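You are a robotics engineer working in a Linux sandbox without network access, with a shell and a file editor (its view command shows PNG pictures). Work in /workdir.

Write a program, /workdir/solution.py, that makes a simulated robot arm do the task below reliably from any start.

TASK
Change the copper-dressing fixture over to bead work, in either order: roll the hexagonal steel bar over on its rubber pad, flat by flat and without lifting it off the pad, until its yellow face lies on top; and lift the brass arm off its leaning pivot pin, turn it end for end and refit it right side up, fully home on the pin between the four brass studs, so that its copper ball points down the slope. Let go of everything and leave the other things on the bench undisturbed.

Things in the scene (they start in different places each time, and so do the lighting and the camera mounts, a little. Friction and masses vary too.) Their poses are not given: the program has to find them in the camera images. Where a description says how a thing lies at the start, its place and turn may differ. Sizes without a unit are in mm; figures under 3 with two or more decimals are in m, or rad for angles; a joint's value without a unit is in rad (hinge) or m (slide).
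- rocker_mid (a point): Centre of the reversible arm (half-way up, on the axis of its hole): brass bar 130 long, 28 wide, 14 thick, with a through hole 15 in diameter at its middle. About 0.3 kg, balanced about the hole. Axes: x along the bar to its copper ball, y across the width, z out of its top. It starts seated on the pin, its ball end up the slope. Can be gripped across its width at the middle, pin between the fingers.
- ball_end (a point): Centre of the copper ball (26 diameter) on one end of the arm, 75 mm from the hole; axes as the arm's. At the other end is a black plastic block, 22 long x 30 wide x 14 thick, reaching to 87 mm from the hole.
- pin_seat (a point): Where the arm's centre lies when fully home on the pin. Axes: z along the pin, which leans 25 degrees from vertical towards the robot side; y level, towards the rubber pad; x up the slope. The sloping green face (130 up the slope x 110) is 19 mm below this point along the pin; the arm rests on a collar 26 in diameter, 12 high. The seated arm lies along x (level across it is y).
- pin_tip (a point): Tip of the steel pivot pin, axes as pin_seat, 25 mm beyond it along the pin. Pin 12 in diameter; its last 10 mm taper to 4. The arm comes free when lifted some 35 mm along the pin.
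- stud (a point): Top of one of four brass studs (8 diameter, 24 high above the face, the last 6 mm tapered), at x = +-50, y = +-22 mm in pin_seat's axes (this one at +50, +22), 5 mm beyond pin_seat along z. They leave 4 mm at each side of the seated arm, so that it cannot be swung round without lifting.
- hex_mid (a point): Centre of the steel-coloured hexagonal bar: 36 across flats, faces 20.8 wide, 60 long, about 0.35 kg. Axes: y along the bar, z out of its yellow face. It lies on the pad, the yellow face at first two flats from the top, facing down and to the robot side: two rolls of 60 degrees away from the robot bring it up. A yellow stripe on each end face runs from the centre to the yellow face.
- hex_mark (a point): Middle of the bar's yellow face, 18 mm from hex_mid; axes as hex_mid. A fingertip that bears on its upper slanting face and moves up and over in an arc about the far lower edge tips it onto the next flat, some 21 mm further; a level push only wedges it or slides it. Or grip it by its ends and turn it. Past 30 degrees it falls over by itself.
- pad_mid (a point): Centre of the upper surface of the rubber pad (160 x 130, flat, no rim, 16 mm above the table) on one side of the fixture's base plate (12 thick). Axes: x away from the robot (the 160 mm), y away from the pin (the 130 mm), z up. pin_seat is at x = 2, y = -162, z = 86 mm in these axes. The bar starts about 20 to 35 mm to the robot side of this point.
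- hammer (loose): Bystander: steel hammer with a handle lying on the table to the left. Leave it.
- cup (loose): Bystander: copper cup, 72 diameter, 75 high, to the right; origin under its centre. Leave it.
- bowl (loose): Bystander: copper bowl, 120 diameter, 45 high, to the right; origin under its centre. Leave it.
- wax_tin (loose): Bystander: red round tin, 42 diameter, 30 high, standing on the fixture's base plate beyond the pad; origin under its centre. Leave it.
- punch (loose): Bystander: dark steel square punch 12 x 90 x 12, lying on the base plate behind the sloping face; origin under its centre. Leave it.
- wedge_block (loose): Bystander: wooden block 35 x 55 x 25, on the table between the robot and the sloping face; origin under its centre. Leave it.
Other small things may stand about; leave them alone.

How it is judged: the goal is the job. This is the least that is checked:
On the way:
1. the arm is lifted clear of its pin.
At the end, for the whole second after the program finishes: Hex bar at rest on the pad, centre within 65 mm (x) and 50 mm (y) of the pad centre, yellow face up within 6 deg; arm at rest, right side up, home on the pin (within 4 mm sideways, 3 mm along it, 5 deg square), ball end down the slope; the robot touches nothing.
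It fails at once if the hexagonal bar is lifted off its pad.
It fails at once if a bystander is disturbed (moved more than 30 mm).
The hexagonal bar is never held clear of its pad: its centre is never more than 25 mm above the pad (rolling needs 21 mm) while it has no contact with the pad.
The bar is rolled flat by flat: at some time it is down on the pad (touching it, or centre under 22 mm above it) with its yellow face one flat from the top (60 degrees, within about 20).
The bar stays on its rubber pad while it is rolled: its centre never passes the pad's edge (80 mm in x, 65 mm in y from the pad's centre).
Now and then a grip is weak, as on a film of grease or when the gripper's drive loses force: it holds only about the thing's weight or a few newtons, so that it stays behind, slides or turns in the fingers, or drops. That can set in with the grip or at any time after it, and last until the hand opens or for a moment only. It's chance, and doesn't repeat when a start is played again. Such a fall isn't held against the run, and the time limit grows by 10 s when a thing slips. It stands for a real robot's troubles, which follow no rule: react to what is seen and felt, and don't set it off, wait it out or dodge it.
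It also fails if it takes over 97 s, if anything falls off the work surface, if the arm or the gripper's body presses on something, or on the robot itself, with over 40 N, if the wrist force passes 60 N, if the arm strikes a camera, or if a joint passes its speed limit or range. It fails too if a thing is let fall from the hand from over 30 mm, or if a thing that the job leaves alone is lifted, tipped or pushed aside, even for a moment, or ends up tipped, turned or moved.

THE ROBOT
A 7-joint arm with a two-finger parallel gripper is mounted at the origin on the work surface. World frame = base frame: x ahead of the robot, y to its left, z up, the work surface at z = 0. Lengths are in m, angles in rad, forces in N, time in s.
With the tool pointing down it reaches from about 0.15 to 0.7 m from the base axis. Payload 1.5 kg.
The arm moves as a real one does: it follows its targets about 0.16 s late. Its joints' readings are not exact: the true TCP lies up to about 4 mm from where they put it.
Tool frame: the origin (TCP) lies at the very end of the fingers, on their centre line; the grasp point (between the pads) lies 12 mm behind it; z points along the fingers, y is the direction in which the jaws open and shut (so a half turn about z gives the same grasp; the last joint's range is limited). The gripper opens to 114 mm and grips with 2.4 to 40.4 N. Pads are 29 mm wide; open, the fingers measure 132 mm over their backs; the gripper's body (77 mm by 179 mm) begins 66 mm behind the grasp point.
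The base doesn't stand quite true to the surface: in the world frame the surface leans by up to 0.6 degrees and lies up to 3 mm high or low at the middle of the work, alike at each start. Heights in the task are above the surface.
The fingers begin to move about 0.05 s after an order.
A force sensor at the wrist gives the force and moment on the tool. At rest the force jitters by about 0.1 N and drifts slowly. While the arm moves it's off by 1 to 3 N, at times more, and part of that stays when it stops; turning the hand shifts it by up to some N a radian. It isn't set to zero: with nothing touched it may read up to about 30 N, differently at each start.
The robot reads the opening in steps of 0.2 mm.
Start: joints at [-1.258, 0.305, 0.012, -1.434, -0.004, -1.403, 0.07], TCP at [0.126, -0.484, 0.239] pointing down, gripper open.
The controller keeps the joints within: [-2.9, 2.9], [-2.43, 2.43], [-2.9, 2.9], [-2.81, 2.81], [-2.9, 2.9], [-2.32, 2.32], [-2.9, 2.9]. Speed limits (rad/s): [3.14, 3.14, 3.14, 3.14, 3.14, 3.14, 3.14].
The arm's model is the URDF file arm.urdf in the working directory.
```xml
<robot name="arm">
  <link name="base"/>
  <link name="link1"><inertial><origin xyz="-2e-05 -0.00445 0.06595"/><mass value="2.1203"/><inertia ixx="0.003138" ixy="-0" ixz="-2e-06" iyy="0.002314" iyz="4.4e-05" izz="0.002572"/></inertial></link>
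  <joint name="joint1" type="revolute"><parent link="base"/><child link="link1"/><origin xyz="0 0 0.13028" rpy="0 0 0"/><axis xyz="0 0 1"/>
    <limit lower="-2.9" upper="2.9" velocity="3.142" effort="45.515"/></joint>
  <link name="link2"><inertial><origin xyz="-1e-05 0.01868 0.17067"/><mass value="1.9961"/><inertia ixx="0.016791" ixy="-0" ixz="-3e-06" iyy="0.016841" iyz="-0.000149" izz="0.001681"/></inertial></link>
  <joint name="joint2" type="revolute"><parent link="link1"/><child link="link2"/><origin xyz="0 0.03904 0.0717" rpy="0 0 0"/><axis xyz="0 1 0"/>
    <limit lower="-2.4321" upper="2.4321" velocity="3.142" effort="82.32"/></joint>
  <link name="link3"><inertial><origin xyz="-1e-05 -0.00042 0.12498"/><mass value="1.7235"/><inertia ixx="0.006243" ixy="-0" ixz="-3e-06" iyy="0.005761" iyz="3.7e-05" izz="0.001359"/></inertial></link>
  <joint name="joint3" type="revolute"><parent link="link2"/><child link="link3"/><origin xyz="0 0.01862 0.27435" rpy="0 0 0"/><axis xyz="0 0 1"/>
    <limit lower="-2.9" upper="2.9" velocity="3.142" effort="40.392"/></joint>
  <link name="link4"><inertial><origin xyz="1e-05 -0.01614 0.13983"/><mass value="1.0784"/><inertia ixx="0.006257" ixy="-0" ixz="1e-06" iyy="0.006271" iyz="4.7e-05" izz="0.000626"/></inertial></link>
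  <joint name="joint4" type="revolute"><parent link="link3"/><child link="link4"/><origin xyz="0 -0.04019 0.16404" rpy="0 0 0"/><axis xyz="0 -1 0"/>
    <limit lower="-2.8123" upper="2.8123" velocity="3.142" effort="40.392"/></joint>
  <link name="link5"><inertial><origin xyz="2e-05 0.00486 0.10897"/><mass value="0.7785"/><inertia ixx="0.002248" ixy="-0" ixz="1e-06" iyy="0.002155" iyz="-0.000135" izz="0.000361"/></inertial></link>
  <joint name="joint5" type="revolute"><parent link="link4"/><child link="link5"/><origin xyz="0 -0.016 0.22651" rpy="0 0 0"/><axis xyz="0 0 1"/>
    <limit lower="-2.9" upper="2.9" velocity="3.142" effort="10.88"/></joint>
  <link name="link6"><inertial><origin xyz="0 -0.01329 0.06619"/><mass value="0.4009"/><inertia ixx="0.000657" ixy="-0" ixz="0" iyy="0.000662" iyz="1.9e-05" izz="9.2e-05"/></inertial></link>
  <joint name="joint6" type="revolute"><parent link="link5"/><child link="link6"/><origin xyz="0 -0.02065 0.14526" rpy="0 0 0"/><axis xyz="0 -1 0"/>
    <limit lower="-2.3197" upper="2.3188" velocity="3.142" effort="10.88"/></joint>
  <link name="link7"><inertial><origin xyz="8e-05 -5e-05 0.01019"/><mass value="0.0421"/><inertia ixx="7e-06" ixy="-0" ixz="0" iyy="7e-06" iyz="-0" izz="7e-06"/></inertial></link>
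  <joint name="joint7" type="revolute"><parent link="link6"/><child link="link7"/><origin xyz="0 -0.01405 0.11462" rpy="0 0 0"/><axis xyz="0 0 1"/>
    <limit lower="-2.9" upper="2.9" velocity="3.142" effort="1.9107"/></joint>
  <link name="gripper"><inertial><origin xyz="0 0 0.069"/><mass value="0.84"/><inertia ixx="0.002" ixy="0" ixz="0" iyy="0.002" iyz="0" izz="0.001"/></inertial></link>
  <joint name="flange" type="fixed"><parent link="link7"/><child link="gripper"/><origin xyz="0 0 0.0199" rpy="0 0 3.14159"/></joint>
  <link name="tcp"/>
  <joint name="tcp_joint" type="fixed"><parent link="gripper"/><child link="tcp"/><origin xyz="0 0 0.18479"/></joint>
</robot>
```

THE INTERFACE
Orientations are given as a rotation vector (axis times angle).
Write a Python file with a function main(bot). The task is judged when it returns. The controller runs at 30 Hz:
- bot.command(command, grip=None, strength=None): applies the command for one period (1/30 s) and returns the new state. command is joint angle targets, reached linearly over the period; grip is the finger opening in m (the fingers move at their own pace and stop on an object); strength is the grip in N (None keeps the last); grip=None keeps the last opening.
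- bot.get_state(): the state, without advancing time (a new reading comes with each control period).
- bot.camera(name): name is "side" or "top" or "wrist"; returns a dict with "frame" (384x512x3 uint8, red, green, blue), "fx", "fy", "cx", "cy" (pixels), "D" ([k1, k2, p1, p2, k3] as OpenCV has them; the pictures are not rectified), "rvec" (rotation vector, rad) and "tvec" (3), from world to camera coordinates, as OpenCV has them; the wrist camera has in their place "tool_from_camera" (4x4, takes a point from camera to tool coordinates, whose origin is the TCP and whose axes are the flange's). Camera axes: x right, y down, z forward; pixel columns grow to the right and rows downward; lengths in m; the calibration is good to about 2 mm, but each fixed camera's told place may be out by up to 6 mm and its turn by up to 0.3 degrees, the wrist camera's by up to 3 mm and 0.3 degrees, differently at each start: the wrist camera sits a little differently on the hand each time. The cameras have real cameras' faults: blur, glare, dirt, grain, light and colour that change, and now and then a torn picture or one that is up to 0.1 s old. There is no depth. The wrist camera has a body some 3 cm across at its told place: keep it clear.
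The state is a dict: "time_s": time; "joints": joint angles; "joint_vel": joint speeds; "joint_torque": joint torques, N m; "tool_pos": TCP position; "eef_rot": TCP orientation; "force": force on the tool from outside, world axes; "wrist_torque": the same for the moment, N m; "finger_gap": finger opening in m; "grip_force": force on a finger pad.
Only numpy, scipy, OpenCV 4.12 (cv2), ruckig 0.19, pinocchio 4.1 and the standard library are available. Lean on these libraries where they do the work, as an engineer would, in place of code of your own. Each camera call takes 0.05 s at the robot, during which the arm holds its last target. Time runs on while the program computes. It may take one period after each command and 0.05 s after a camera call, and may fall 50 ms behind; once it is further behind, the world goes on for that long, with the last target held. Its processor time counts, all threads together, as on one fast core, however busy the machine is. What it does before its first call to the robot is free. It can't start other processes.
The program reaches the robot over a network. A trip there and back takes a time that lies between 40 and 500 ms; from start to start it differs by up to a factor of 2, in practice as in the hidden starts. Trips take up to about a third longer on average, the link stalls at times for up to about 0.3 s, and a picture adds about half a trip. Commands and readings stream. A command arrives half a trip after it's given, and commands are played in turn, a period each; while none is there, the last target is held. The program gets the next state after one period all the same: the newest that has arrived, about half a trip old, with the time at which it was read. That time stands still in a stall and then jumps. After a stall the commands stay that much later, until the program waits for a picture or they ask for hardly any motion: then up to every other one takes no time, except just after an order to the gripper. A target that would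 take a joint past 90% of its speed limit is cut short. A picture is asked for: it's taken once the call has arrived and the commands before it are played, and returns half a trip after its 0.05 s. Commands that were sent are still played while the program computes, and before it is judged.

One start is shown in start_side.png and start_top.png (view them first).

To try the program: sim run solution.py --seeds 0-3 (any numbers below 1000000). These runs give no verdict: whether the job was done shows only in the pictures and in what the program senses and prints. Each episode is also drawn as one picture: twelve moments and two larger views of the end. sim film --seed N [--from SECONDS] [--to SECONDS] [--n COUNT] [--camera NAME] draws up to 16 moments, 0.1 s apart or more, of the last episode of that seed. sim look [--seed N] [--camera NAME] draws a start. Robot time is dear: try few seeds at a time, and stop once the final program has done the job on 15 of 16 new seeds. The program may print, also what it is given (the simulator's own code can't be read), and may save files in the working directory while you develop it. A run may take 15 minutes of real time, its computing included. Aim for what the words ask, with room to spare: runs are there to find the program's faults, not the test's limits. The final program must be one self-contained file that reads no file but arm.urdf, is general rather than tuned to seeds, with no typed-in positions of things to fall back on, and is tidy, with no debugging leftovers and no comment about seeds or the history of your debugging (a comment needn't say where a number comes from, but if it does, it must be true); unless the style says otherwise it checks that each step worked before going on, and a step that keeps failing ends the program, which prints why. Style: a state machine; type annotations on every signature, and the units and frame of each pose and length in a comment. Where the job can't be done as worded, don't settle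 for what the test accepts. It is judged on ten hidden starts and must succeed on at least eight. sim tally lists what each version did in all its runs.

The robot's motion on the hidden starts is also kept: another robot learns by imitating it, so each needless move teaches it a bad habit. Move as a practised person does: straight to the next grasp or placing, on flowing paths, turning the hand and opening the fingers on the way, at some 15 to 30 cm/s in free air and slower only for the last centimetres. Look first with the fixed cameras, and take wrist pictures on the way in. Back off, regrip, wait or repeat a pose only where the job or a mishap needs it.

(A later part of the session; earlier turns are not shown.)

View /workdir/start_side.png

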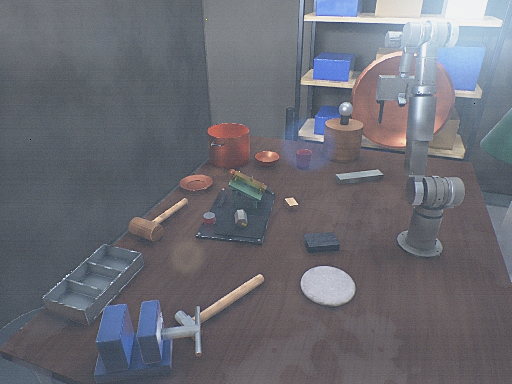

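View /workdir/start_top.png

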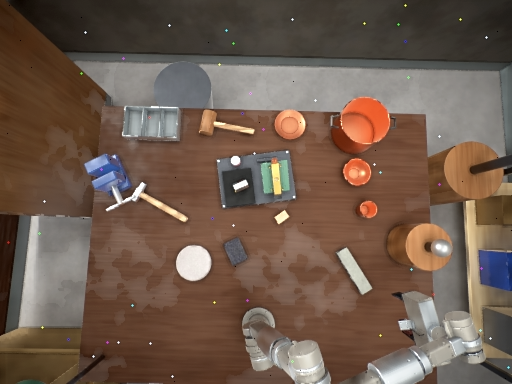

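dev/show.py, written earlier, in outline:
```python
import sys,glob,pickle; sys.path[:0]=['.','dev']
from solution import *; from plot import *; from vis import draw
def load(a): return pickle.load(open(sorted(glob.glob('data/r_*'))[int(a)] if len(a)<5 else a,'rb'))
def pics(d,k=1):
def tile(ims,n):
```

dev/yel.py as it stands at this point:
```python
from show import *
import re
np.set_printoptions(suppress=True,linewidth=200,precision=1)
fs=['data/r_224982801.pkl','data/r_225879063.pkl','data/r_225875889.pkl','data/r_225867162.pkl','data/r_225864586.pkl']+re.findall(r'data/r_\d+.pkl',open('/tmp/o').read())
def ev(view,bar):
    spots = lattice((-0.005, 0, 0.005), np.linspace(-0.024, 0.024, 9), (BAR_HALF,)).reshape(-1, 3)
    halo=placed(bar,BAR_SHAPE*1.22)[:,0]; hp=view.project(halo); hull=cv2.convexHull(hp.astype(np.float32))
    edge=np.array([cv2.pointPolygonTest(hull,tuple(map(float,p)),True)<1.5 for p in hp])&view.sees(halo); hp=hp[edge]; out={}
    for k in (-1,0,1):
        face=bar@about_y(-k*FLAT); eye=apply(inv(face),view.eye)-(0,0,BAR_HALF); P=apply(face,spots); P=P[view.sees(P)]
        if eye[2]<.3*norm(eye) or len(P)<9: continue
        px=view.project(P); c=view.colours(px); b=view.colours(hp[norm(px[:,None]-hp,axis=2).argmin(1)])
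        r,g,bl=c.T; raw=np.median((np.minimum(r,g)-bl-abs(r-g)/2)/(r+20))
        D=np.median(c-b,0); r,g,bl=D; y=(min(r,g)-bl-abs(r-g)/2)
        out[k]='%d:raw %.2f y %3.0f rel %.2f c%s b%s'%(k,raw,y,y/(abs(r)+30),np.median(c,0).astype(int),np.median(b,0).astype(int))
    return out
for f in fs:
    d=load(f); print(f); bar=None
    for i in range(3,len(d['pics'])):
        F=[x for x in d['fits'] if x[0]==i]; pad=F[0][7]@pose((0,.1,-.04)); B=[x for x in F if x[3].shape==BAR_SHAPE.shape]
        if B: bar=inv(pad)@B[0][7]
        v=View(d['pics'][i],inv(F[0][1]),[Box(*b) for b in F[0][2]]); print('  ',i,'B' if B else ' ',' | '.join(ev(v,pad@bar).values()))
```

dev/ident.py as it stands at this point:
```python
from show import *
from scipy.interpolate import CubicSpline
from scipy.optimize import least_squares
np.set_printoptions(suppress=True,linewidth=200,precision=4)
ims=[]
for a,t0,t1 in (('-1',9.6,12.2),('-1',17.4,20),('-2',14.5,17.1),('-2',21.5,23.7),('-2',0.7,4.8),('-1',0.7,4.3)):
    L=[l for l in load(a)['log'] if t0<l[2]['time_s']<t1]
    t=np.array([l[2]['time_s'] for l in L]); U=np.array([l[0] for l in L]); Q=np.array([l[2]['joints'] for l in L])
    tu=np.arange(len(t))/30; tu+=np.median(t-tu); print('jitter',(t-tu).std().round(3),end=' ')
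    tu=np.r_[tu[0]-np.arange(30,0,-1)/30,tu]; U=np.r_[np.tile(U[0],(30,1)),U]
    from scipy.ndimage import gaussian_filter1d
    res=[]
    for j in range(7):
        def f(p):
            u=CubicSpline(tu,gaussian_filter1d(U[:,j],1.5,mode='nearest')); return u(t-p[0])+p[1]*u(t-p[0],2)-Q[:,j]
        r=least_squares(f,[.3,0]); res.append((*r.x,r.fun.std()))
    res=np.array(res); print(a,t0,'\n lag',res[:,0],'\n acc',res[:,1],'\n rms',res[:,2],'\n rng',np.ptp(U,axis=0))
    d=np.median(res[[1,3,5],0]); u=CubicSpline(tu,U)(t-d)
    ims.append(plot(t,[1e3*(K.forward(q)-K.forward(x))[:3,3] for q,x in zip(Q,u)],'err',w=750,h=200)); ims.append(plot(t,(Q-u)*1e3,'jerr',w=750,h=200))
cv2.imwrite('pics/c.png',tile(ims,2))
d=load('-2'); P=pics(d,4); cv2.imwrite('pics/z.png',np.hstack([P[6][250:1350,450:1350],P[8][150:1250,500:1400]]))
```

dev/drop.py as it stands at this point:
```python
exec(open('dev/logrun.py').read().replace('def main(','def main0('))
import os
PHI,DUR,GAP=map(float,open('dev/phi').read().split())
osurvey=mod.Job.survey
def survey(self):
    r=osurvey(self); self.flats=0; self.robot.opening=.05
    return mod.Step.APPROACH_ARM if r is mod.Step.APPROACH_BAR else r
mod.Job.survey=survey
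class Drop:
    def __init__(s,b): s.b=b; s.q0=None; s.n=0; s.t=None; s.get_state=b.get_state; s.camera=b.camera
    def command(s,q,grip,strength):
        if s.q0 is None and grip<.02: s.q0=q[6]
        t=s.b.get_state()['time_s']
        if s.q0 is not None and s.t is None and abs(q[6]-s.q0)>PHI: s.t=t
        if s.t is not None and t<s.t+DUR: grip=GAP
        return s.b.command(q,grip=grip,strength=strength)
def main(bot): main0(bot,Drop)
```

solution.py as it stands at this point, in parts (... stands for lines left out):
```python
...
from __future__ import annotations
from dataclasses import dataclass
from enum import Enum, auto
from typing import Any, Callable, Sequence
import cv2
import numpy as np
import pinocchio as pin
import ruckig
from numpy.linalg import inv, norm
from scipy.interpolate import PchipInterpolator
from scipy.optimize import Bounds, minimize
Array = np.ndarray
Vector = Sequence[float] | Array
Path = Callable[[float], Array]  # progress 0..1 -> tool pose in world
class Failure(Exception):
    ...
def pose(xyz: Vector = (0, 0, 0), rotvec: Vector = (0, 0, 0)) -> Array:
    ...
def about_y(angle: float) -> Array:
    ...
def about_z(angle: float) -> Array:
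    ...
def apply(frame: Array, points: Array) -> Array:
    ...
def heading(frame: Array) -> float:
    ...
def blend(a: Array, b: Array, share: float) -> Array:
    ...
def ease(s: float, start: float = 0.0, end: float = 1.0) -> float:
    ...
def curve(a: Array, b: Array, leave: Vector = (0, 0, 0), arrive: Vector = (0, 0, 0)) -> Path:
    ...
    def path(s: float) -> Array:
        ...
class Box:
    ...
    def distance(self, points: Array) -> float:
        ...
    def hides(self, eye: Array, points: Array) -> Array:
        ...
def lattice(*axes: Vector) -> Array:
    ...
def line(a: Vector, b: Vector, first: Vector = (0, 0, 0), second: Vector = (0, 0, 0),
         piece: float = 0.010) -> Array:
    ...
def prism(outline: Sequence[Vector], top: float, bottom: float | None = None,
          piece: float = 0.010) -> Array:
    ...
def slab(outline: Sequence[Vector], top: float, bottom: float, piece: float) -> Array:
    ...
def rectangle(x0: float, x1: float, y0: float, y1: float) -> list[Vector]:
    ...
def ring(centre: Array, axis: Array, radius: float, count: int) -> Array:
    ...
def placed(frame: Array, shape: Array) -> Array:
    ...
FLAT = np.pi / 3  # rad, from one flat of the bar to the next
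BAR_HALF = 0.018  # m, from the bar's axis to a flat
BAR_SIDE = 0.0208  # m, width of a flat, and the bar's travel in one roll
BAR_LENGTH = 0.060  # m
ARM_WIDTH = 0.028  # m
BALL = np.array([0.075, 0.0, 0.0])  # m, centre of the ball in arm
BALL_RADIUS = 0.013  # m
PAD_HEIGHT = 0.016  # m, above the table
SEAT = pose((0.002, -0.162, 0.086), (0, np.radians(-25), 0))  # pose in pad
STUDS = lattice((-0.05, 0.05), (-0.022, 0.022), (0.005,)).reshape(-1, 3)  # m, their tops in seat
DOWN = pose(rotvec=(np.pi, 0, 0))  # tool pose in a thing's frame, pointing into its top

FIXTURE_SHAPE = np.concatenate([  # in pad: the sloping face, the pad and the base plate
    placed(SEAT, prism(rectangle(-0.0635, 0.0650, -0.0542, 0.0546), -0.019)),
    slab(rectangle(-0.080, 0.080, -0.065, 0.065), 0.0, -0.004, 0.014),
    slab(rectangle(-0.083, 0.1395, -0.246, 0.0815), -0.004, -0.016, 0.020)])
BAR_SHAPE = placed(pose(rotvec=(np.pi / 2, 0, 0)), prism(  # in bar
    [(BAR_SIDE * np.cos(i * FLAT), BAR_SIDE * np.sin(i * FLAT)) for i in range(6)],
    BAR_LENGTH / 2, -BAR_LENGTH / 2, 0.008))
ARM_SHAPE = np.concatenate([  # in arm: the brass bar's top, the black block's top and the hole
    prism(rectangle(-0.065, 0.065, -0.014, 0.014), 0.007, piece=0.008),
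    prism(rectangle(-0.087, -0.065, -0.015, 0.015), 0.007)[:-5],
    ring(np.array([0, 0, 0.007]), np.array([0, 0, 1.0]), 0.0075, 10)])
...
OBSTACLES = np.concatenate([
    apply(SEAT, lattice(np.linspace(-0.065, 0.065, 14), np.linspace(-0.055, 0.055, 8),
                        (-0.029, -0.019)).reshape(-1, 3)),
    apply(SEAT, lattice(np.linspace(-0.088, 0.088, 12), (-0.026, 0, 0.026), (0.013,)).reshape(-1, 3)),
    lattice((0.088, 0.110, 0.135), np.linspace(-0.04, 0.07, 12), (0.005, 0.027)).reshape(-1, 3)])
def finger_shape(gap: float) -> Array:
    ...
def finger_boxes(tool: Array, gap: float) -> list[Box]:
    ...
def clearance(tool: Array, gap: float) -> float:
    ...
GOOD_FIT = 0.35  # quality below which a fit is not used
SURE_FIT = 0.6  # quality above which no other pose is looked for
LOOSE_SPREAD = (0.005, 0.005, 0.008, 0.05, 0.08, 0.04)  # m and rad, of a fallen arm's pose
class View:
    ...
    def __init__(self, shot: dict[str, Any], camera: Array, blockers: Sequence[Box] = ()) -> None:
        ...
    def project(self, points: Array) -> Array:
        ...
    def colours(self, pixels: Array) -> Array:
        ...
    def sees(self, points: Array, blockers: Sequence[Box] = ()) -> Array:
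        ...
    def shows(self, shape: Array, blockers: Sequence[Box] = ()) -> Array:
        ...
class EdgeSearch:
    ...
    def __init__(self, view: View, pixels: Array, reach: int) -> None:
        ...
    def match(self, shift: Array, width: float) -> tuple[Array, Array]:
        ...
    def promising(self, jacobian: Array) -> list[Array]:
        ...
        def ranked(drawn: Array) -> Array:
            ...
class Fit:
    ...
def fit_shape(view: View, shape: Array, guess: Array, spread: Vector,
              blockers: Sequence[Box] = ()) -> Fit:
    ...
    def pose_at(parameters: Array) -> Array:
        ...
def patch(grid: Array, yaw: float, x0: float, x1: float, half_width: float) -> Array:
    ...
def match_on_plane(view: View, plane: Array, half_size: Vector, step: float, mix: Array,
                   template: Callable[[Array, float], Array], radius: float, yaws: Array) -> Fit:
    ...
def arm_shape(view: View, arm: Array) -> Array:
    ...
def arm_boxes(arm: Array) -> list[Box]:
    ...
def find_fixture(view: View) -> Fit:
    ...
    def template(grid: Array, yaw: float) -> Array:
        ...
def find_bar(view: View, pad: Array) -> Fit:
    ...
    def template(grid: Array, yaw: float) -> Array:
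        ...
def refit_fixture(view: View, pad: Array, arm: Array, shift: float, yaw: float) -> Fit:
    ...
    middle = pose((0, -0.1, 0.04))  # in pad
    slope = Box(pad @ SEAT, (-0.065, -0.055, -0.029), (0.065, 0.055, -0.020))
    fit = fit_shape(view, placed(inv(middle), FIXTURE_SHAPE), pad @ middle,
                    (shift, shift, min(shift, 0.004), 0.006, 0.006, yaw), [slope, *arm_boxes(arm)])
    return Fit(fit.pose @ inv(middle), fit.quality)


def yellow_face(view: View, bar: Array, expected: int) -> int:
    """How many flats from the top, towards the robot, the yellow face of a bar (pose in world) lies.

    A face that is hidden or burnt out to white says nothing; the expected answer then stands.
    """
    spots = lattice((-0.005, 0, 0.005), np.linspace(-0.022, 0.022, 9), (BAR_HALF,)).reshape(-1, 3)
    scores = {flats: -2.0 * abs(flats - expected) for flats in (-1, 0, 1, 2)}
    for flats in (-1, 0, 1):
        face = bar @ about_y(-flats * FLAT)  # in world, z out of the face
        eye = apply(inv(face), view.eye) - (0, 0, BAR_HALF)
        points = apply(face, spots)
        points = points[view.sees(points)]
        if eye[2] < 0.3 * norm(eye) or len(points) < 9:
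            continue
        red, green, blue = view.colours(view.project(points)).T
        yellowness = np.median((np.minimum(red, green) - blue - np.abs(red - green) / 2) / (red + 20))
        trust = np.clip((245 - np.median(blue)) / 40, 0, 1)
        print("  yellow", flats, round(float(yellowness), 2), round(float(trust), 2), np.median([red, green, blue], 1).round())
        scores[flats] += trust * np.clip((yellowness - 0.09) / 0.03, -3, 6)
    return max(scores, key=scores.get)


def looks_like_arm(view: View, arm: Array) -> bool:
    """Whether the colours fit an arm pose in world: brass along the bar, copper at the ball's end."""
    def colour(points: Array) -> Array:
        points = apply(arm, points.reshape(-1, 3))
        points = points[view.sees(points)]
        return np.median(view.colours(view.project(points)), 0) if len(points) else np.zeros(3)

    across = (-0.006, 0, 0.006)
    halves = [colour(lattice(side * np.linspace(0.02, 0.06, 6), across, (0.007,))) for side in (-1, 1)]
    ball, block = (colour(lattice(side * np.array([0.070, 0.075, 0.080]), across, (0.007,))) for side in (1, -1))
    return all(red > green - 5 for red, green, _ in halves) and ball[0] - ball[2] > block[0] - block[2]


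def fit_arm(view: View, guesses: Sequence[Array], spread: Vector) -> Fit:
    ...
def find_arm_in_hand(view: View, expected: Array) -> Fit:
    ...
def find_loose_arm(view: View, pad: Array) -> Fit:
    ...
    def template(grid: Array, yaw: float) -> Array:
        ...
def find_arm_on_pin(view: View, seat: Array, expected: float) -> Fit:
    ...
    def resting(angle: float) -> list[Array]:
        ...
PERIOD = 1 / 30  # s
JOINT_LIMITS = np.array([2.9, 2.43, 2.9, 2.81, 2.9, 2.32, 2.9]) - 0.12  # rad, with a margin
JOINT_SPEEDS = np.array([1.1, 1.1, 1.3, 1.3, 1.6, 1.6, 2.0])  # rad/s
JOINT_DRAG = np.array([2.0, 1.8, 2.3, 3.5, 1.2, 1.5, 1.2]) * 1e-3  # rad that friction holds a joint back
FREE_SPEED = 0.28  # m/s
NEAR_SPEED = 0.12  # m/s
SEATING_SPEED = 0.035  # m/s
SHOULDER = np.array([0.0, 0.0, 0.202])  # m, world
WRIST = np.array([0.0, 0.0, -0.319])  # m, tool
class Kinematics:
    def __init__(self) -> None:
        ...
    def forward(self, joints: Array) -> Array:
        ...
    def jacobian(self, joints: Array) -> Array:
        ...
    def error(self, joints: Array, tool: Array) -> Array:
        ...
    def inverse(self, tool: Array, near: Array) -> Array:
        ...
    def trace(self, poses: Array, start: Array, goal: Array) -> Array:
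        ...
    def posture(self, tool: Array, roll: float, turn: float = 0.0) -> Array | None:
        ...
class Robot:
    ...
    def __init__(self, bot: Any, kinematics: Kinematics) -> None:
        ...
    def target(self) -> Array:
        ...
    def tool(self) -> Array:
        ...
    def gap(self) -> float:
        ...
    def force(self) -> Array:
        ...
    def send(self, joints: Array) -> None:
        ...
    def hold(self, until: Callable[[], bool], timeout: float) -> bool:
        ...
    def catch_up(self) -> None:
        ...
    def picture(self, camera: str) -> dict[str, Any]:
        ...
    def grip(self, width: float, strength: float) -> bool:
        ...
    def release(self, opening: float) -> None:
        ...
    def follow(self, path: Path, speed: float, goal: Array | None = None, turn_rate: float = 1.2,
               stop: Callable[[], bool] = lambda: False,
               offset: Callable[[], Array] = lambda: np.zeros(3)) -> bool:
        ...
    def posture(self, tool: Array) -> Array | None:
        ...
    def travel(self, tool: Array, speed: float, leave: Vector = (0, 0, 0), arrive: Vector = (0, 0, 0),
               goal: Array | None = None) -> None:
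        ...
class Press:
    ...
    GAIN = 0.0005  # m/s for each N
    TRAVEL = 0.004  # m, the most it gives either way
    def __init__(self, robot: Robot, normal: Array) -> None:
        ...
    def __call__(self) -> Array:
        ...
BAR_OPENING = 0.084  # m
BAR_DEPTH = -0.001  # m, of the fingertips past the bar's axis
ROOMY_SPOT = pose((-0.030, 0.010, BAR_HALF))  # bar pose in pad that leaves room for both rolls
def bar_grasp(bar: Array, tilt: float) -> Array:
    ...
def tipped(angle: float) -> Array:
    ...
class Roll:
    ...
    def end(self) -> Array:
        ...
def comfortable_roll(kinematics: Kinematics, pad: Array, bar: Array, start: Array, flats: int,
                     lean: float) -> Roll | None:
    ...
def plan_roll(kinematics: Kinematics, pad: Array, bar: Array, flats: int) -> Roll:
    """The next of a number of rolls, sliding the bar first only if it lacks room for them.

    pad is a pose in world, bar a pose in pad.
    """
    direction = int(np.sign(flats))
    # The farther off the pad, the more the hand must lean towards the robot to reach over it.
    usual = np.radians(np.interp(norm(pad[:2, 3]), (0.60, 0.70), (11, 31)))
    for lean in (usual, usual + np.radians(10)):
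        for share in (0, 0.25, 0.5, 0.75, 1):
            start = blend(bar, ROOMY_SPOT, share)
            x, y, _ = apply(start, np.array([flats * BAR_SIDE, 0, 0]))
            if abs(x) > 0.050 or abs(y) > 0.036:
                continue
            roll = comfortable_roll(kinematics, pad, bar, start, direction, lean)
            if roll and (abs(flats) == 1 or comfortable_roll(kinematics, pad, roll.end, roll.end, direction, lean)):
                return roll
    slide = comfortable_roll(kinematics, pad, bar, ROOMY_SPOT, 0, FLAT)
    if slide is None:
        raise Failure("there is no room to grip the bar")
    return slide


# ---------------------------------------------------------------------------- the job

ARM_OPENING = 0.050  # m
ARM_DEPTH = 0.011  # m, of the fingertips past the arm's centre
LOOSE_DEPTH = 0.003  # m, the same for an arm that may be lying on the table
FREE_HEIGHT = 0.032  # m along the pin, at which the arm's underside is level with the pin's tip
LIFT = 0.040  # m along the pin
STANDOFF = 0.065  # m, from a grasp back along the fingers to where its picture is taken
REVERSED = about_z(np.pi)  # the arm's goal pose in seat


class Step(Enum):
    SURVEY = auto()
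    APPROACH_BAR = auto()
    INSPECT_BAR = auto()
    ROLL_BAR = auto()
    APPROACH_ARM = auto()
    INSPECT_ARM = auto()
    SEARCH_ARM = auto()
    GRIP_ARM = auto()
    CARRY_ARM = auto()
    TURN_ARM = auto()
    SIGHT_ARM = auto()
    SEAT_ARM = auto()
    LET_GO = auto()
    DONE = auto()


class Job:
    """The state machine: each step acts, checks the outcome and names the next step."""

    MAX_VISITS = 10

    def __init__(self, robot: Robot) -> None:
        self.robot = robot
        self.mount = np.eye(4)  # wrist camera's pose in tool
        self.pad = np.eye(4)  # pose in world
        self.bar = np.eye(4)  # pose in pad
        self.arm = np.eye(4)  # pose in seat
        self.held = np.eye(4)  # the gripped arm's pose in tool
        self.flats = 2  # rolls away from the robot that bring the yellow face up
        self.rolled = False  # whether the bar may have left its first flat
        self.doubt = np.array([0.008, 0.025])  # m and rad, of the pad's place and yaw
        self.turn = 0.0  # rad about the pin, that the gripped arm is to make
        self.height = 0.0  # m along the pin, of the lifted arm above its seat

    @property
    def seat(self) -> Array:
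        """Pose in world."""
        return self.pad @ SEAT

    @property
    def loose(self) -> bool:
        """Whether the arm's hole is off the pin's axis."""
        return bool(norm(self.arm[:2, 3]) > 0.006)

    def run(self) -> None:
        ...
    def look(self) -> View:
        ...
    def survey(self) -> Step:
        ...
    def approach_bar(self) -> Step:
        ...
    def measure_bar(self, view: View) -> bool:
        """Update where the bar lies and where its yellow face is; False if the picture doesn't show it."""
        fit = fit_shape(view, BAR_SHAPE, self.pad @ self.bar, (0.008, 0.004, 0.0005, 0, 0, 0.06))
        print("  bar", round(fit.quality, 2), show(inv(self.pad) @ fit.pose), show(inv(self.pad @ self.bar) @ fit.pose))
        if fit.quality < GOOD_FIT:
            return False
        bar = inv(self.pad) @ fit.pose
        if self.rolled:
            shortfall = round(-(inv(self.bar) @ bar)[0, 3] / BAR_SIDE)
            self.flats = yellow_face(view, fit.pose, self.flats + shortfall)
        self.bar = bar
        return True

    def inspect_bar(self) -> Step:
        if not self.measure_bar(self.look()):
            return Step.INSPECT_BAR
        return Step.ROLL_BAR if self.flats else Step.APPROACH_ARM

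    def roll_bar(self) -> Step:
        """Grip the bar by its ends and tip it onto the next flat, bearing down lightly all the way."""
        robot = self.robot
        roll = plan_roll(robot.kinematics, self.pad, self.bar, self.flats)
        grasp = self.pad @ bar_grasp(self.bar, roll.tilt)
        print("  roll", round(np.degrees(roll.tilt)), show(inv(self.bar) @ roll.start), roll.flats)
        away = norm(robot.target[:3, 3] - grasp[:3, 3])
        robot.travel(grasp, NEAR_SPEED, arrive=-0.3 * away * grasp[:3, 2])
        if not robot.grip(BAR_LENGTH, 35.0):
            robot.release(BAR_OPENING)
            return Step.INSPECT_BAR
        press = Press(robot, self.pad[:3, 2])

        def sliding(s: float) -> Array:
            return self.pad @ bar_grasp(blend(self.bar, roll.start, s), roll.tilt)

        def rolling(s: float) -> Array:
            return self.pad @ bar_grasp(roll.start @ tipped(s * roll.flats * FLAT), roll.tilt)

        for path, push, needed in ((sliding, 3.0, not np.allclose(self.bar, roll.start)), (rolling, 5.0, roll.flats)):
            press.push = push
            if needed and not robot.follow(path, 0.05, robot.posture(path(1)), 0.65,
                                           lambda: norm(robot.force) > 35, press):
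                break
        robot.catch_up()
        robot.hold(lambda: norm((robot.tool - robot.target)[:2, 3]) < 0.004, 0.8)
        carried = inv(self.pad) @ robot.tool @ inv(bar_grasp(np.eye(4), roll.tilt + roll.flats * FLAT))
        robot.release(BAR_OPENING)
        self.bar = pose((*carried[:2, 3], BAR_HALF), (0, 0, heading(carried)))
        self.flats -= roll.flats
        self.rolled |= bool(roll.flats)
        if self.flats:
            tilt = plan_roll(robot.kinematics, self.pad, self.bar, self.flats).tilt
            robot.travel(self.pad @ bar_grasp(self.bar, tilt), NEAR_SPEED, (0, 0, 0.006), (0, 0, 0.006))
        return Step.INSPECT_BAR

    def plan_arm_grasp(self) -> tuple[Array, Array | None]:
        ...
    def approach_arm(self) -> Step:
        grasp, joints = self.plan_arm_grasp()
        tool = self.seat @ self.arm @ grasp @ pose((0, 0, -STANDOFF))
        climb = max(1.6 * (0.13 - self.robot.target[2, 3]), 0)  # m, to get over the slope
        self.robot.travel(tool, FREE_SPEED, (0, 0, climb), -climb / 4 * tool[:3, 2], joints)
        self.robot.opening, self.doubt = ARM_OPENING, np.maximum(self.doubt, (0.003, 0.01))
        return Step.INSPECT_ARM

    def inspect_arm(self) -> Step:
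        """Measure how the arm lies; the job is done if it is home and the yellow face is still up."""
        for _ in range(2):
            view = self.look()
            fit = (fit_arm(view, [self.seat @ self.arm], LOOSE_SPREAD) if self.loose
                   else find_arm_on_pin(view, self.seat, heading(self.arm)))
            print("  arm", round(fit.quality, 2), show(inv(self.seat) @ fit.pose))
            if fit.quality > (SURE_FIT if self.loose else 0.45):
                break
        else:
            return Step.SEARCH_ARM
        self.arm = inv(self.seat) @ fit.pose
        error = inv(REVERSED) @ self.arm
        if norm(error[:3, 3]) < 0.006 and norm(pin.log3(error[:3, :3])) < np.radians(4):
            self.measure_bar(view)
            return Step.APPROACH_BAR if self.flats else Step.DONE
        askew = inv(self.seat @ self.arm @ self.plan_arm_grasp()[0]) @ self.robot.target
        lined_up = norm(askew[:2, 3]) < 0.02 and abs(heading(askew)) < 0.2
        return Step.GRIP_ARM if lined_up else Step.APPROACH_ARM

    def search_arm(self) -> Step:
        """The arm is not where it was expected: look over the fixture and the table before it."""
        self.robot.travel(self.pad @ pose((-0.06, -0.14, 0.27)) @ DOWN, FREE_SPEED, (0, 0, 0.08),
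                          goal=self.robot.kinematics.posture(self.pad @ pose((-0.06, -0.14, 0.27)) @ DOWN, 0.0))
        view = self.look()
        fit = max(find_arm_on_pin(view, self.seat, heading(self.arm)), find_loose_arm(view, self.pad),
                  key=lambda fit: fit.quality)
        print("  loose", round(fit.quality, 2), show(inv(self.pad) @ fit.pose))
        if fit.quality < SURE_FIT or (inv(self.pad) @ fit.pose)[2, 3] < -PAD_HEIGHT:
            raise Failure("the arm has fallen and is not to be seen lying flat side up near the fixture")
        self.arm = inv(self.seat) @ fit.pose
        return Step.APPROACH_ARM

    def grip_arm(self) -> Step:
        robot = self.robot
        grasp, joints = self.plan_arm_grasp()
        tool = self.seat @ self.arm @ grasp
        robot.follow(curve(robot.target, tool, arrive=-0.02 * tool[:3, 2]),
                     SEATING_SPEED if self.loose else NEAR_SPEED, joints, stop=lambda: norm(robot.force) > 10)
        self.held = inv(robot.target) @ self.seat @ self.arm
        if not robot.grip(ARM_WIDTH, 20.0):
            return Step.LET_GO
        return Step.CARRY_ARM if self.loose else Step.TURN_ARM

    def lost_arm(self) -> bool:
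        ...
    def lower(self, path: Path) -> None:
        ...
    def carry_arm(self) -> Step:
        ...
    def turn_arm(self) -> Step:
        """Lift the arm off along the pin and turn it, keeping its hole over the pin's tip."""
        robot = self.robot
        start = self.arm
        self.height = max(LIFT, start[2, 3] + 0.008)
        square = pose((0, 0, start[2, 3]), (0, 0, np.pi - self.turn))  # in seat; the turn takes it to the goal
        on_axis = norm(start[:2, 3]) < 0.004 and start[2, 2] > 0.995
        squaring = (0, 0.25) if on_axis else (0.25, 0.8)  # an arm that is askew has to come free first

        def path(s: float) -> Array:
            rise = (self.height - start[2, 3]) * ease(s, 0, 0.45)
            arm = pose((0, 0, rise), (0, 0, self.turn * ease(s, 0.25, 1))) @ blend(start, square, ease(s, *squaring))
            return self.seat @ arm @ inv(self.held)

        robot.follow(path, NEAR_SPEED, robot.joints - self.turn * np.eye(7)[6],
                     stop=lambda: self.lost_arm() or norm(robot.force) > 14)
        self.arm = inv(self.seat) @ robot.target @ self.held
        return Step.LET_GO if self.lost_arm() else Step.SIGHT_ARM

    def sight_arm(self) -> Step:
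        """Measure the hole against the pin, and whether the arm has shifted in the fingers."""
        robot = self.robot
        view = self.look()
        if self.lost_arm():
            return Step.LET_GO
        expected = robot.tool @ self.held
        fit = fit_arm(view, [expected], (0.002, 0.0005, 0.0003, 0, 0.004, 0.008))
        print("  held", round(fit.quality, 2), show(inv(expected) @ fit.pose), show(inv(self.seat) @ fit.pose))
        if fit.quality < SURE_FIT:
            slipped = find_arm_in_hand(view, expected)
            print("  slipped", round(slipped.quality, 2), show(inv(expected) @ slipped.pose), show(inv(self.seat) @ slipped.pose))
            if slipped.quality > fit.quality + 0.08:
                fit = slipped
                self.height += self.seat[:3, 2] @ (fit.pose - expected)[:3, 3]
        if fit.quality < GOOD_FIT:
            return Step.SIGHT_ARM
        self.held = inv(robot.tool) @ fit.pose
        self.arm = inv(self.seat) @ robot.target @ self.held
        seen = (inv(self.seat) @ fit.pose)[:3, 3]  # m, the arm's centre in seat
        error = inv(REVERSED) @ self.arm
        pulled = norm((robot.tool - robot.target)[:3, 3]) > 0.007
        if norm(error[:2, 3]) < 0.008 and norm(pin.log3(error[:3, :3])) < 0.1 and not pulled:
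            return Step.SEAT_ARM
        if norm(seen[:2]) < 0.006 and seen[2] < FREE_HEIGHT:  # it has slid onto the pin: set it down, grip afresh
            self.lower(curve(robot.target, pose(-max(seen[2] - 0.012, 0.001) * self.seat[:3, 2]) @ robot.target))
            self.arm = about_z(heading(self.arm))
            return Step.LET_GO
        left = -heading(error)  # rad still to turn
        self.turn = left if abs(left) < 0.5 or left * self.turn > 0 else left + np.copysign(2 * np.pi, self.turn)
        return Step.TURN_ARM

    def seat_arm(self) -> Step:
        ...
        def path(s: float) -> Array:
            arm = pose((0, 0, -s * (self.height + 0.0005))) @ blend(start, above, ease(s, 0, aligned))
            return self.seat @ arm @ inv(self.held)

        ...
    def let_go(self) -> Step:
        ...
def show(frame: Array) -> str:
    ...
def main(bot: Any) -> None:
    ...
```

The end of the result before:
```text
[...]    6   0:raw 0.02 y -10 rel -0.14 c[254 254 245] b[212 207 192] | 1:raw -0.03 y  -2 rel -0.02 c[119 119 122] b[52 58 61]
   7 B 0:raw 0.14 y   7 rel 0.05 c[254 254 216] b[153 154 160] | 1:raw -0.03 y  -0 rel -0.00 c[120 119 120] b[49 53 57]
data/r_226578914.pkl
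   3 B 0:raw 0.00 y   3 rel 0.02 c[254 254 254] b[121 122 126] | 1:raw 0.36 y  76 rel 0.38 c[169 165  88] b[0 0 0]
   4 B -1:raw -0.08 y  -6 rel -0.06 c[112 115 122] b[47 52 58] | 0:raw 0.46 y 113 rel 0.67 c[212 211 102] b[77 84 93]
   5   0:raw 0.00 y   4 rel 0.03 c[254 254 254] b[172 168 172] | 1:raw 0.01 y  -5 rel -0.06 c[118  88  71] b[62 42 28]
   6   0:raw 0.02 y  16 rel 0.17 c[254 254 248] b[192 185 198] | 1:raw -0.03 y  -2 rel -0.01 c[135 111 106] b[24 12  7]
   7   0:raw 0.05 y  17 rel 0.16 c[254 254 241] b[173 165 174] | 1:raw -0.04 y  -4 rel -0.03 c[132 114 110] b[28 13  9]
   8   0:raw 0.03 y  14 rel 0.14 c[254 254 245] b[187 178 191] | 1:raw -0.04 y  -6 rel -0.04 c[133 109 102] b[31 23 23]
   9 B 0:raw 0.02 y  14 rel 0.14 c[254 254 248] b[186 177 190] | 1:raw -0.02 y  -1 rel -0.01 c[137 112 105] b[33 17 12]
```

```bash
cd /workdir && cat > dev/sag.py <<'E'
from show import *
import re
np.set_printoptions(suppress=True,linewidth=200,precision=1)
fs=re.findall(r'data/r_\d+.pkl',open('/tmp/o').read())
ims=[]
for f in [fs[i] for i in map(int,sys.argv[1:])]:
    d=load(f); L=d['log']
    pad=[x for x in d['fits'] if x[0]==len(d['pics'])-1][0][7]@pose((0,.1,-.04)); S=inv(pad@SEAT)
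    i0=[i for i,(q,g,s) in enumerate(L) if g<.02][0]-5
    M=L[i0:]; t=[s['time_s'] for q,g,s in M]
    T=np.array([(S@K.forward(q))[:3,3] for q,g,s in M])*1e3; P=np.array([apply(S,np.array(s['tool_pos'])) for q,g,s in M])*1e3
    F=np.array([s['force'] for q,g,s in M])@S[:3,:3].T
    ims+=[plot(t,np.c_[T[:,:2],P[:,:2]],'xy tgt, xy meas',h=170),plot(t,np.c_[T[:,2],P[:,2]],'z',h=90),plot(t,F-F[0],'F',h=130)]
cv2.imwrite('pics/c.png',np.vstack(ims))
E
timeout 100 python dev/sag.py 0 2 4; grep -E "held|left|  arm" /tmp/o | cut -c1-150
```

View /workdir/pics/c.png

```text
      arm 0.86 [-1.6 -0.2  0.2] [ 0.1 -0.1 -0.1]
      held 0.62 [ 1.4 -0.1  0. ] [-0.  -0.  -0.1] [-5.9 -1.  40.3] [ -0.6   0.8 179.9]
      left 0.3 [-10.3  -0.3   8.1]
      arm 0.73 [-0.5  0.3 -0. ] [-4.000e-01 -1.000e-01 -1.797e+02]
      arm 0.81 [-1.9 -0.4 -0.1] [ 0.1 -0.2  0. ]
      arm 0.77 [-2.  -1.3  0.3] [ 1.   0.  -0.1]
      arm 0.78 [-1.4 -1.4 -0.2] [ 0.1 -0.1  0.1]
      held 0.69 [-0.4 -0.3  0.3] [-0.  -0.2 -0.1] [-2.2 -1.  40.7] [  1.1  -0.5 179.9]
      left 0.1 [-3.   0.1  4.8]
      arm 0.77 [-1.4 -0.6  1.3] [-1.000e-01 -1.000e-01 -1.787e+02]
      arm 0.87 [-1.6 -0.5  0.5] [ 0.1 -0.1  0. ]
      held 0.64 [0.7 0.1 0.2] [ 0.  -0.1 -0. ] [ 0.1 -0.6 40.1] [  0.3  -0.3 179.7]
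      left 0.6 [-3.3  1.   8.1]
      arm 0.72 [0.3 0.4 0. ] [ 0.000e+00 -1.000e-01 -1.795e+02]
      arm 0.85 [-1.6  0.   0.1] [ 0.1 -0.   0.1]
      held 0.76 [ 1.1 -0.2  0.1] [-0.  -0.   0.1] [-2.2 -2.  39.6] [  -0.4   -0.2 -179.9]
      left 0.2 [-1.9  0.3  4. ]
      arm 0.82 [-2.7  0.4  1.8] [ 2.000e-01 -1.000e-01 -1.794e+02]
      arm 0.84 [-1.9  0.3  0.2] [ 0.1 -0.   0.1]
      held 0.6 [ 0.1 -0.1  0.1] [ 0.  -0.1 -0.1] [-0.9 -0.8 43.2] [  1.7  -0.8 179.7]
      left 0.3 [-5.5  0.9  8.2]
      arm 0.68 [-0.7  0.6  1.7] [0.000e+00 1.000e-01 1.798e+02]
      arm 0.84 [-1.6 -0.2  0.8] [ 0.1 -0.  -0.1]
      held 0.66 [ 1.2 -0.   0.2] [ 0.  -0.1 -0.1] [-2.2 -2.1 40.6] [  1.2  -1.1 179.9]
      left 1.1 [-5.1  0.4  7.3]
      arm 0.71 [-1.5 -1.1  1.9] [ 1.000e-01 -1.000e-01 -1.796e+02]
      arm 0.82 [-2.  -0.1  0.1] [ 0.  -0.1  0. ]
      held 0.63 [ 0.5 -0.2  0.2] [ 0.  -0.1 -0.1] [-1.5  0.  41.6] [  1.5  -1.6 179.9]
      left 0.4 [-3.2  0.7  4.7]
      arm 0.71 [-1.5 -1.2  1.8] [-0.00e+00  1.00e-01  1.79e+02]
      arm 0.83 [-1.6 -0.4  0.8] [ 0.1 -0.1 -0. ]
      held 0.57 [ 1.  -0.1  0.2] [ 0.  -0.1 -0.1] [-3.6 -2.7 40.6] [  1.   -0.4 179.8]
      left 2.8 [-11.5   1.2  16.8]
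      arm 0.68 [-2.5 -0.8  1.8] [-0.00e+00 -1.00e-01 -1.76e+02]
      held 0.73 [ 1.1 -0.1  0.2] [-0.  -0.1 -0.2] [-0.2  0.2 39.3] [  0.6  -0.2 179.9]
      left 1.9 [-8.4  1.1 12.8]
      arm 0.69 [-2.  -0.5  1.6] [-1.000e-01 -1.000e-01 -1.785e+02]
```

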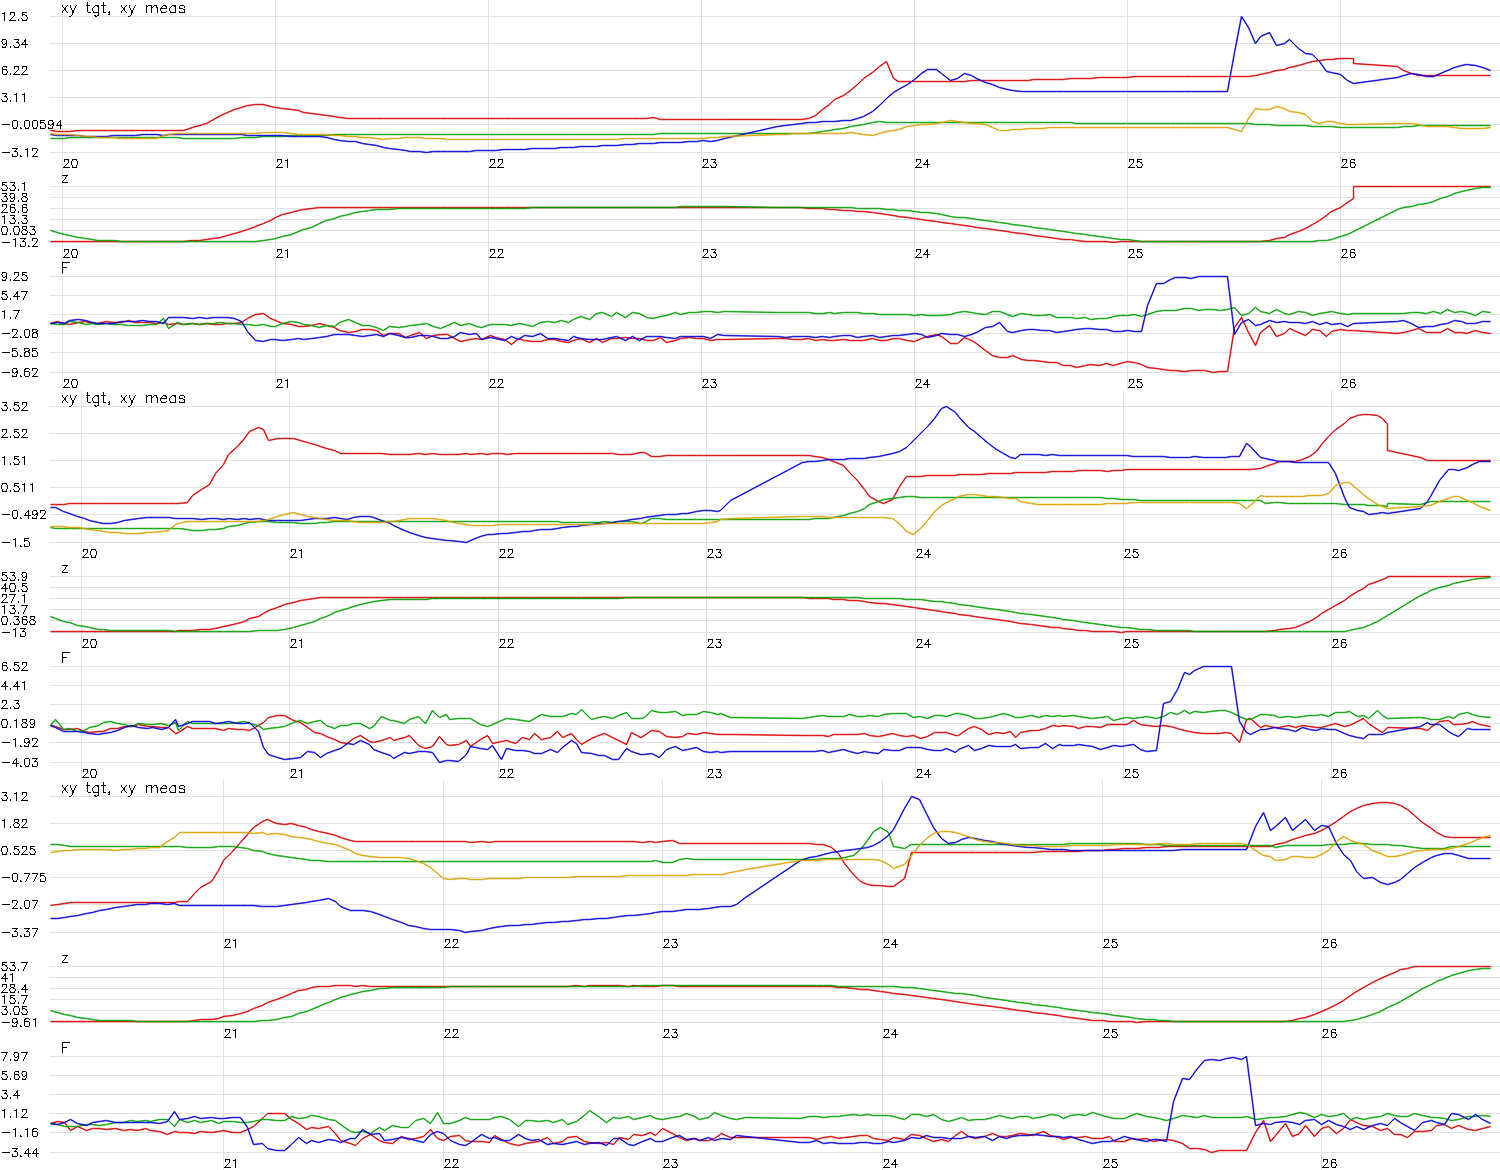

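```bash
cd /workdir && cp solution.py dev/v2.py && python - <<'E'
s=open('solution.py').read()
def rep(a,b,n=1):
    global s
    assert s.count(a)==n,(a,s.count(a)); s=s.replace(a,b)
i=s.index('def yellow_face'); j=s.index('def looks_like_arm')
s=s[:i]+'''def yellowness(view: View, face: Array) -> float:
    """How yellow a face of the bar looks, given a bar pose in world with z out of that face.

    Steel stays under 0.1, and so does yellow paint that is hidden or washed out by glare.
    """
    spots = lattice((-0.005, 0, 0.005), np.linspace(-0.022, 0.022, 9), (BAR_HALF,)).reshape(-1, 3)
    points = apply(face, spots)
    points = points[view.sees(points)]
    eye = apply(inv(face), view.eye) - (0, 0, BAR_HALF)
    if eye[2] < 0.3 * norm(eye) or len(points) < 9:
        return 0.0
    red, green, blue = view.colours(view.project(points)).T
    return float(np.median((np.minimum(red, green) - blue - np.abs(red - green) / 2) / (red + 20)))


'''+s[j:]
rep('''        self.flats = 2  # rolls away from the robot that bring the yellow face up
        self.rolled = False  # whether the bar may have left its first flat
''','''        self.yellow = {2: PRESUMED}  # flats from the top, towards the robot -> the yellowest that face has looked
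        self.rolled = False  # whether the bar may have left its first flat
''')
rep('''    @property
    def loose(self)''','''    @property
    def flats(self) -> int:
        """Rolls away from the robot that bring the yellow face up."""
        return max(self.yellow, key=self.yellow.get)

    @property
    def loose(self)''')
i=s.index('        bar = inv(self.pad) @ fit.pose\n        if self.rolled'); j=s.index('    def inspect_bar')
s=s[:i]+'''        bar = inv(self.pad) @ fit.pose
        shortfall = round(-(inv(self.bar) @ bar)[0, 3] / BAR_SIDE)  # flats, going by the bar's travel
        if self.rolled and shortfall:
            self.yellow = {self.flats + shortfall: PRESUMED}
        self.bar = bar
        self.note_yellow(view)
        return True

    def note_yellow(self, view: View) -> None:
        """Keep the best sight of each upper face, since glare hides the paint from some sides."""
        for flats in (-1, 0, 1):
            seen = yellowness(view, self.pad @ self.bar @ about_y(-flats * FLAT))
            self.yellow[flats] = max(self.yellow.get(flats, 0.0), seen)
        print("  yellow", {k: round(v, 2) for k, v in self.yellow.items()})

'''+s[j:]
rep("        self.flats -= roll.flats\n","        self.yellow = {self.flats - roll.flats: PRESUMED}\n")
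rep("REVERSED = about_z(np.pi)  # the arm's goal pose in seat\n","""REVERSED = about_z(np.pi)  # the arm's goal pose in seat
SAG = 0.003  # m down the slope, that the hand gives way under the arm's weight
PRESUMED = 0.16  # yellowness that another face must show to overrule the count of the rolls
""")
rep('''        error = inv(REVERSED) @ self.arm
        if norm(error[:3, 3]) < 0.006 and''','''        self.note_yellow(view)
        error = inv(REVERSED) @ self.arm
        if norm(error[:3, 3]) < 0.006 and''')
rep('''        self.arm = inv(self.seat) @ fit.pose
        self.note_yellow''','''        self.arm = inv(self.seat) @ fit.pose
        self.note_yellow''')
rep('''        start = self.arm
        self.height = max(LIFT, start[2, 3] + 0.008)
''','''        start = self.arm
        self.height = max(LIFT, start[2, 3] + 0.008)
''')
rep('''            rise = (self.height - start[2, 3]) * ease(s, 0, 0.45)
            arm = pose((0, 0, rise), (0, 0, self.turn''','''            shift = (SAG * ease(s, 0.2, 0.45), 0, (self.height - start[2, 3]) * ease(s, 0, 0.45))
            arm = pose(shift, (0, 0, self.turn''')
rep('''        robot = self.robot
        view = self.look()
        if self.lost_arm():''','''        robot, before = self.robot, self.pad
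        view = self.look()
        self.pad = blend(before, self.pad, 0.5)  # the arm hides much of the fixture from here
        if self.lost_arm():''')
rep("(0.002, 0.0005, 0.0003, 0, 0.004, 0.008))","(0.002, 0.0007, 0.0015, 0, 0.004, 0.008))")
rep('''            if slipped.quality > fit.quality + 0.08:
''','''            moved = inv(expected) @ slipped.pose
            if slipped.quality > fit.quality + 0.08 and (
                    abs(moved[0, 3]) > 0.004 or moved[2, 3] < -0.003 or abs(moved[2, 0]) > 0.09):
''')
rep("-s * (self.height + 0.0005)","-s * self.height")
rep('''        tool = self.seat @ self.arm @ grasp
        robot.follow(curve''','''        tool = self.seat @ self.arm @ grasp
        robot.follow(curve''')
rep('''        self.held = inv(robot.target) @ self.seat @ self.arm
''','''        if not self.loose and abs(self.arm[2, 3]) < 0.005:  # it lies on the collar
            self.arm = pose((0, 0, -self.arm[2, 3])) @ self.arm
        self.held = inv(robot.target) @ self.seat @ self.arm
''')
rep("STUDS = lattice((-0.05, 0.05), (-0.022, 0.022), (0.005,)).reshape(-1, 3)  # m, their tops in seat\n","")
rep('''        self.robot.travel(self.pad @ pose((-0.06, -0.14, 0.27)) @ DOWN, FREE_SPEED, (0, 0, 0.08),
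                          goal=self.robot.kinematics.posture(self.pad @ pose((-0.06, -0.14, 0.27)) @ DOWN, 0.0))
''','''        tool = self.pad @ pose((-0.06, -0.14, 0.27)) @ DOWN
        self.robot.travel(tool, FREE_SPEED, (0, 0, 0.08), goal=self.robot.kinematics.posture(tool, 0.0))
''')
open('solution.py','w').write(s)
E
sed -i 's/self.flats=0;/self.yellow={0:9.};/' dev/drop.py
echo "1.5 0.5 .04" > dev/phi; timeout 1500 sim run dev/drop.py --seeds 16-17 | cut -c1-160
```

```text
seed 16: ran (20.86 s, 0.28 s of it while the program computed)
  peaks (forces smoothed over 0.04 s; joint_speed as a share of its limit): {'wrist_N': 7.55, 'joint_speed': 0.69}
  printed:
      0.0 s  SURVEY
      top 0.86 0.92 0.87 [478.6 130.8  16. ] [ 0. -0. -3.] [ 6. -6. 18.] [0. 0. 0.] [-0.1  1.2 -0.3] [-0.1 -0.   0. ]
      0.6 s  APPROACH_ARM
      4.0 s  INSPECT_ARM
      fixture 0.72 [ 2.4  1.2 -2.5] [ 0.1  0.3 -0.1]
      arm 0.82 [-1.7  0.7  0.7] [ 0. -0.  0.]
      yellow {0: 9.0, -1: 0.0, 1: 0.02}
      4.6 s  GRIP_ARM
      6.2 s  TURN_ARM
      8.4 s  LET_GO
      9.4 s  INSPECT_ARM
      fixture 0.58 [ 0.8 -0.4 -2.2] [-0.3  0.   0.1]
      arm 0.82 [-2.7  2.7  2.7] [  0.1  -3.2 -98.6]
      yellow {0: 9.0, -1: 0.0, 1: 0.02}
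      9.9 s  APPROACH_ARM
     11.3 s  INSPECT_ARM
      fixture 0.69 [-2.3  0.9  0.9] [-0.7 -0.2  0.1]
      arm 0.76 [-1.7  0.7  1.6] [  0.1  -0.1 -98.3]
      yellow {0: 9.0, -1: 0.0, 1: 0.02}
     11.8 s  GRIP_ARM
     13.5 s  TURN_ARM
     15.0 s  SIGHT_ARM
      fixture 0.72 [2.  1.2 0.6] [-0.7 -0.7  0. ]
      held 0.72 [-0.4 -0.6  3.6] [-0.  -0.1 -0.1] [ 1.9  0.1 43.2] [  0.9  -0.6 179.9]
     15.7 s  SEAT_ARM
      left 0.3 [-1.1  0.5  3.2]
     17.6 s  LET_GO
     18.9 s  INSPECT_ARM
      fixture 0.64 [0.5 1.  0.3] [-0.4 -0.4 -0.1]
      arm 0.74 [-1.8 -1.   1.9] [-0.0e+00 -1.0e-01 -1.8e+02]
      yellow {0: 9.0, -1: 0.0, 1: 0.02}
      bar 0.63 [ 4.6 -4.3 18.4] [-0.  -0.   1.2] [-1.4  1.7  0.4] [ 0.  -0.   1.2]
      yellow {0: 9.0, -1: 0.0, 1: 0.02}
    Done: the yellow face is up and the arm is home with its ball down the slope.
    data/r_226811795.pkl
seed 17: ran (19.33 s, 0.36 s of it while the program computed)
  peaks (forces smoothed over 0.04 s; joint_speed as a share of its limit): {'wrist_N': 5.79, 'joint_speed': 0.67}
  printed:
      0.0 s  SURVEY
      top 0.81 0.92 0.99 [611.2 -39.4  16. ] [ 0.  -0.  -1.8] [-8. 16. 18.] [  0.  -0. -27.] [-0.1 -1.7 -1.5] [0.  0.  0.1]
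      0.6 s  APPROACH_ARM
      3.1 s  INSPECT_ARM
      fixture 0.84 [  4.2 -11.4  -2.2] [-1.   0.1 -0.9]
      arm 0.86 [-1.4  0.1  0.1] [ 0.  -0.1 -0.1]
      yellow {0: 9.0, -1: 0.02, 1: 0.0}
      3.6 s  GRIP_ARM
      5.2 s  TURN_ARM
      7.5 s  LET_GO
      8.6 s  INSPECT_ARM
      fixture 0.63 [-0.9  2.8  1.6] [0.2 0.4 0.1]
      arm 0.8 [-0.2  0.6 -0.6] [  -0.7   -2.9 -130.4]
      yellow {0: 9.0, -1: 0.02, 1: 0.05}
      9.2 s  APPROACH_ARM
     10.3 s  INSPECT_ARM
      fixture 0.8 [-0.9  0.2  0.2] [ 0.3 -0.  -0. ]
      arm 0.75 [-0.5  0.4 -0.9] [  -0.2   -0.2 -129.7]
      yellow {0: 9.0, -1: 0.02, 1: 0.05}
     10.9 s  GRIP_ARM
     12.5 s  TURN_ARM
     13.8 s  SIGHT_ARM
      fixture 0.72 [ 2.5 -0.5 -0.3] [0.1 0.  0.1]
      held 0.76 [-0.3 -0.8  0.3] [ 0.  -0.1 -0. ] [ 1.1  1.4 40.2] [  0.3   0.  179.8]
     14.5 s  SEAT_ARM
      left 0.4 [ 2.2 -0.3  1.5]
     16.4 s  LET_GO
     17.5 s  INSPECT_ARM
      fixture 0.7 [-0.3  0.4 -0.6] [-0.1  0.1 -0. ]
      arm 0.78 [-0.5  0.4  0.3] [-2.0e-01 -1.0e-01 -1.8e+02]
      yellow {0: 9.0, -1: 0.02, 1: 0.05}
      bar 0.62 [-10.7  15.6  18. ] [  0.  -0. -26.] [-2.2 -1.6 -0. ] [ 0. -0.  1.]
      yellow {0: 9.0, -1: 0.02, 1: 0.05}
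    Done: the yellow face is up and the arm is home with its ball down the slope.
    data/r_226813968.pkl
seed 16 drawn, picture: /workdir/pics/film_29_16.png
seed 17 drawn, picture: /workdir/pics/film_29_17.png
2 run
```

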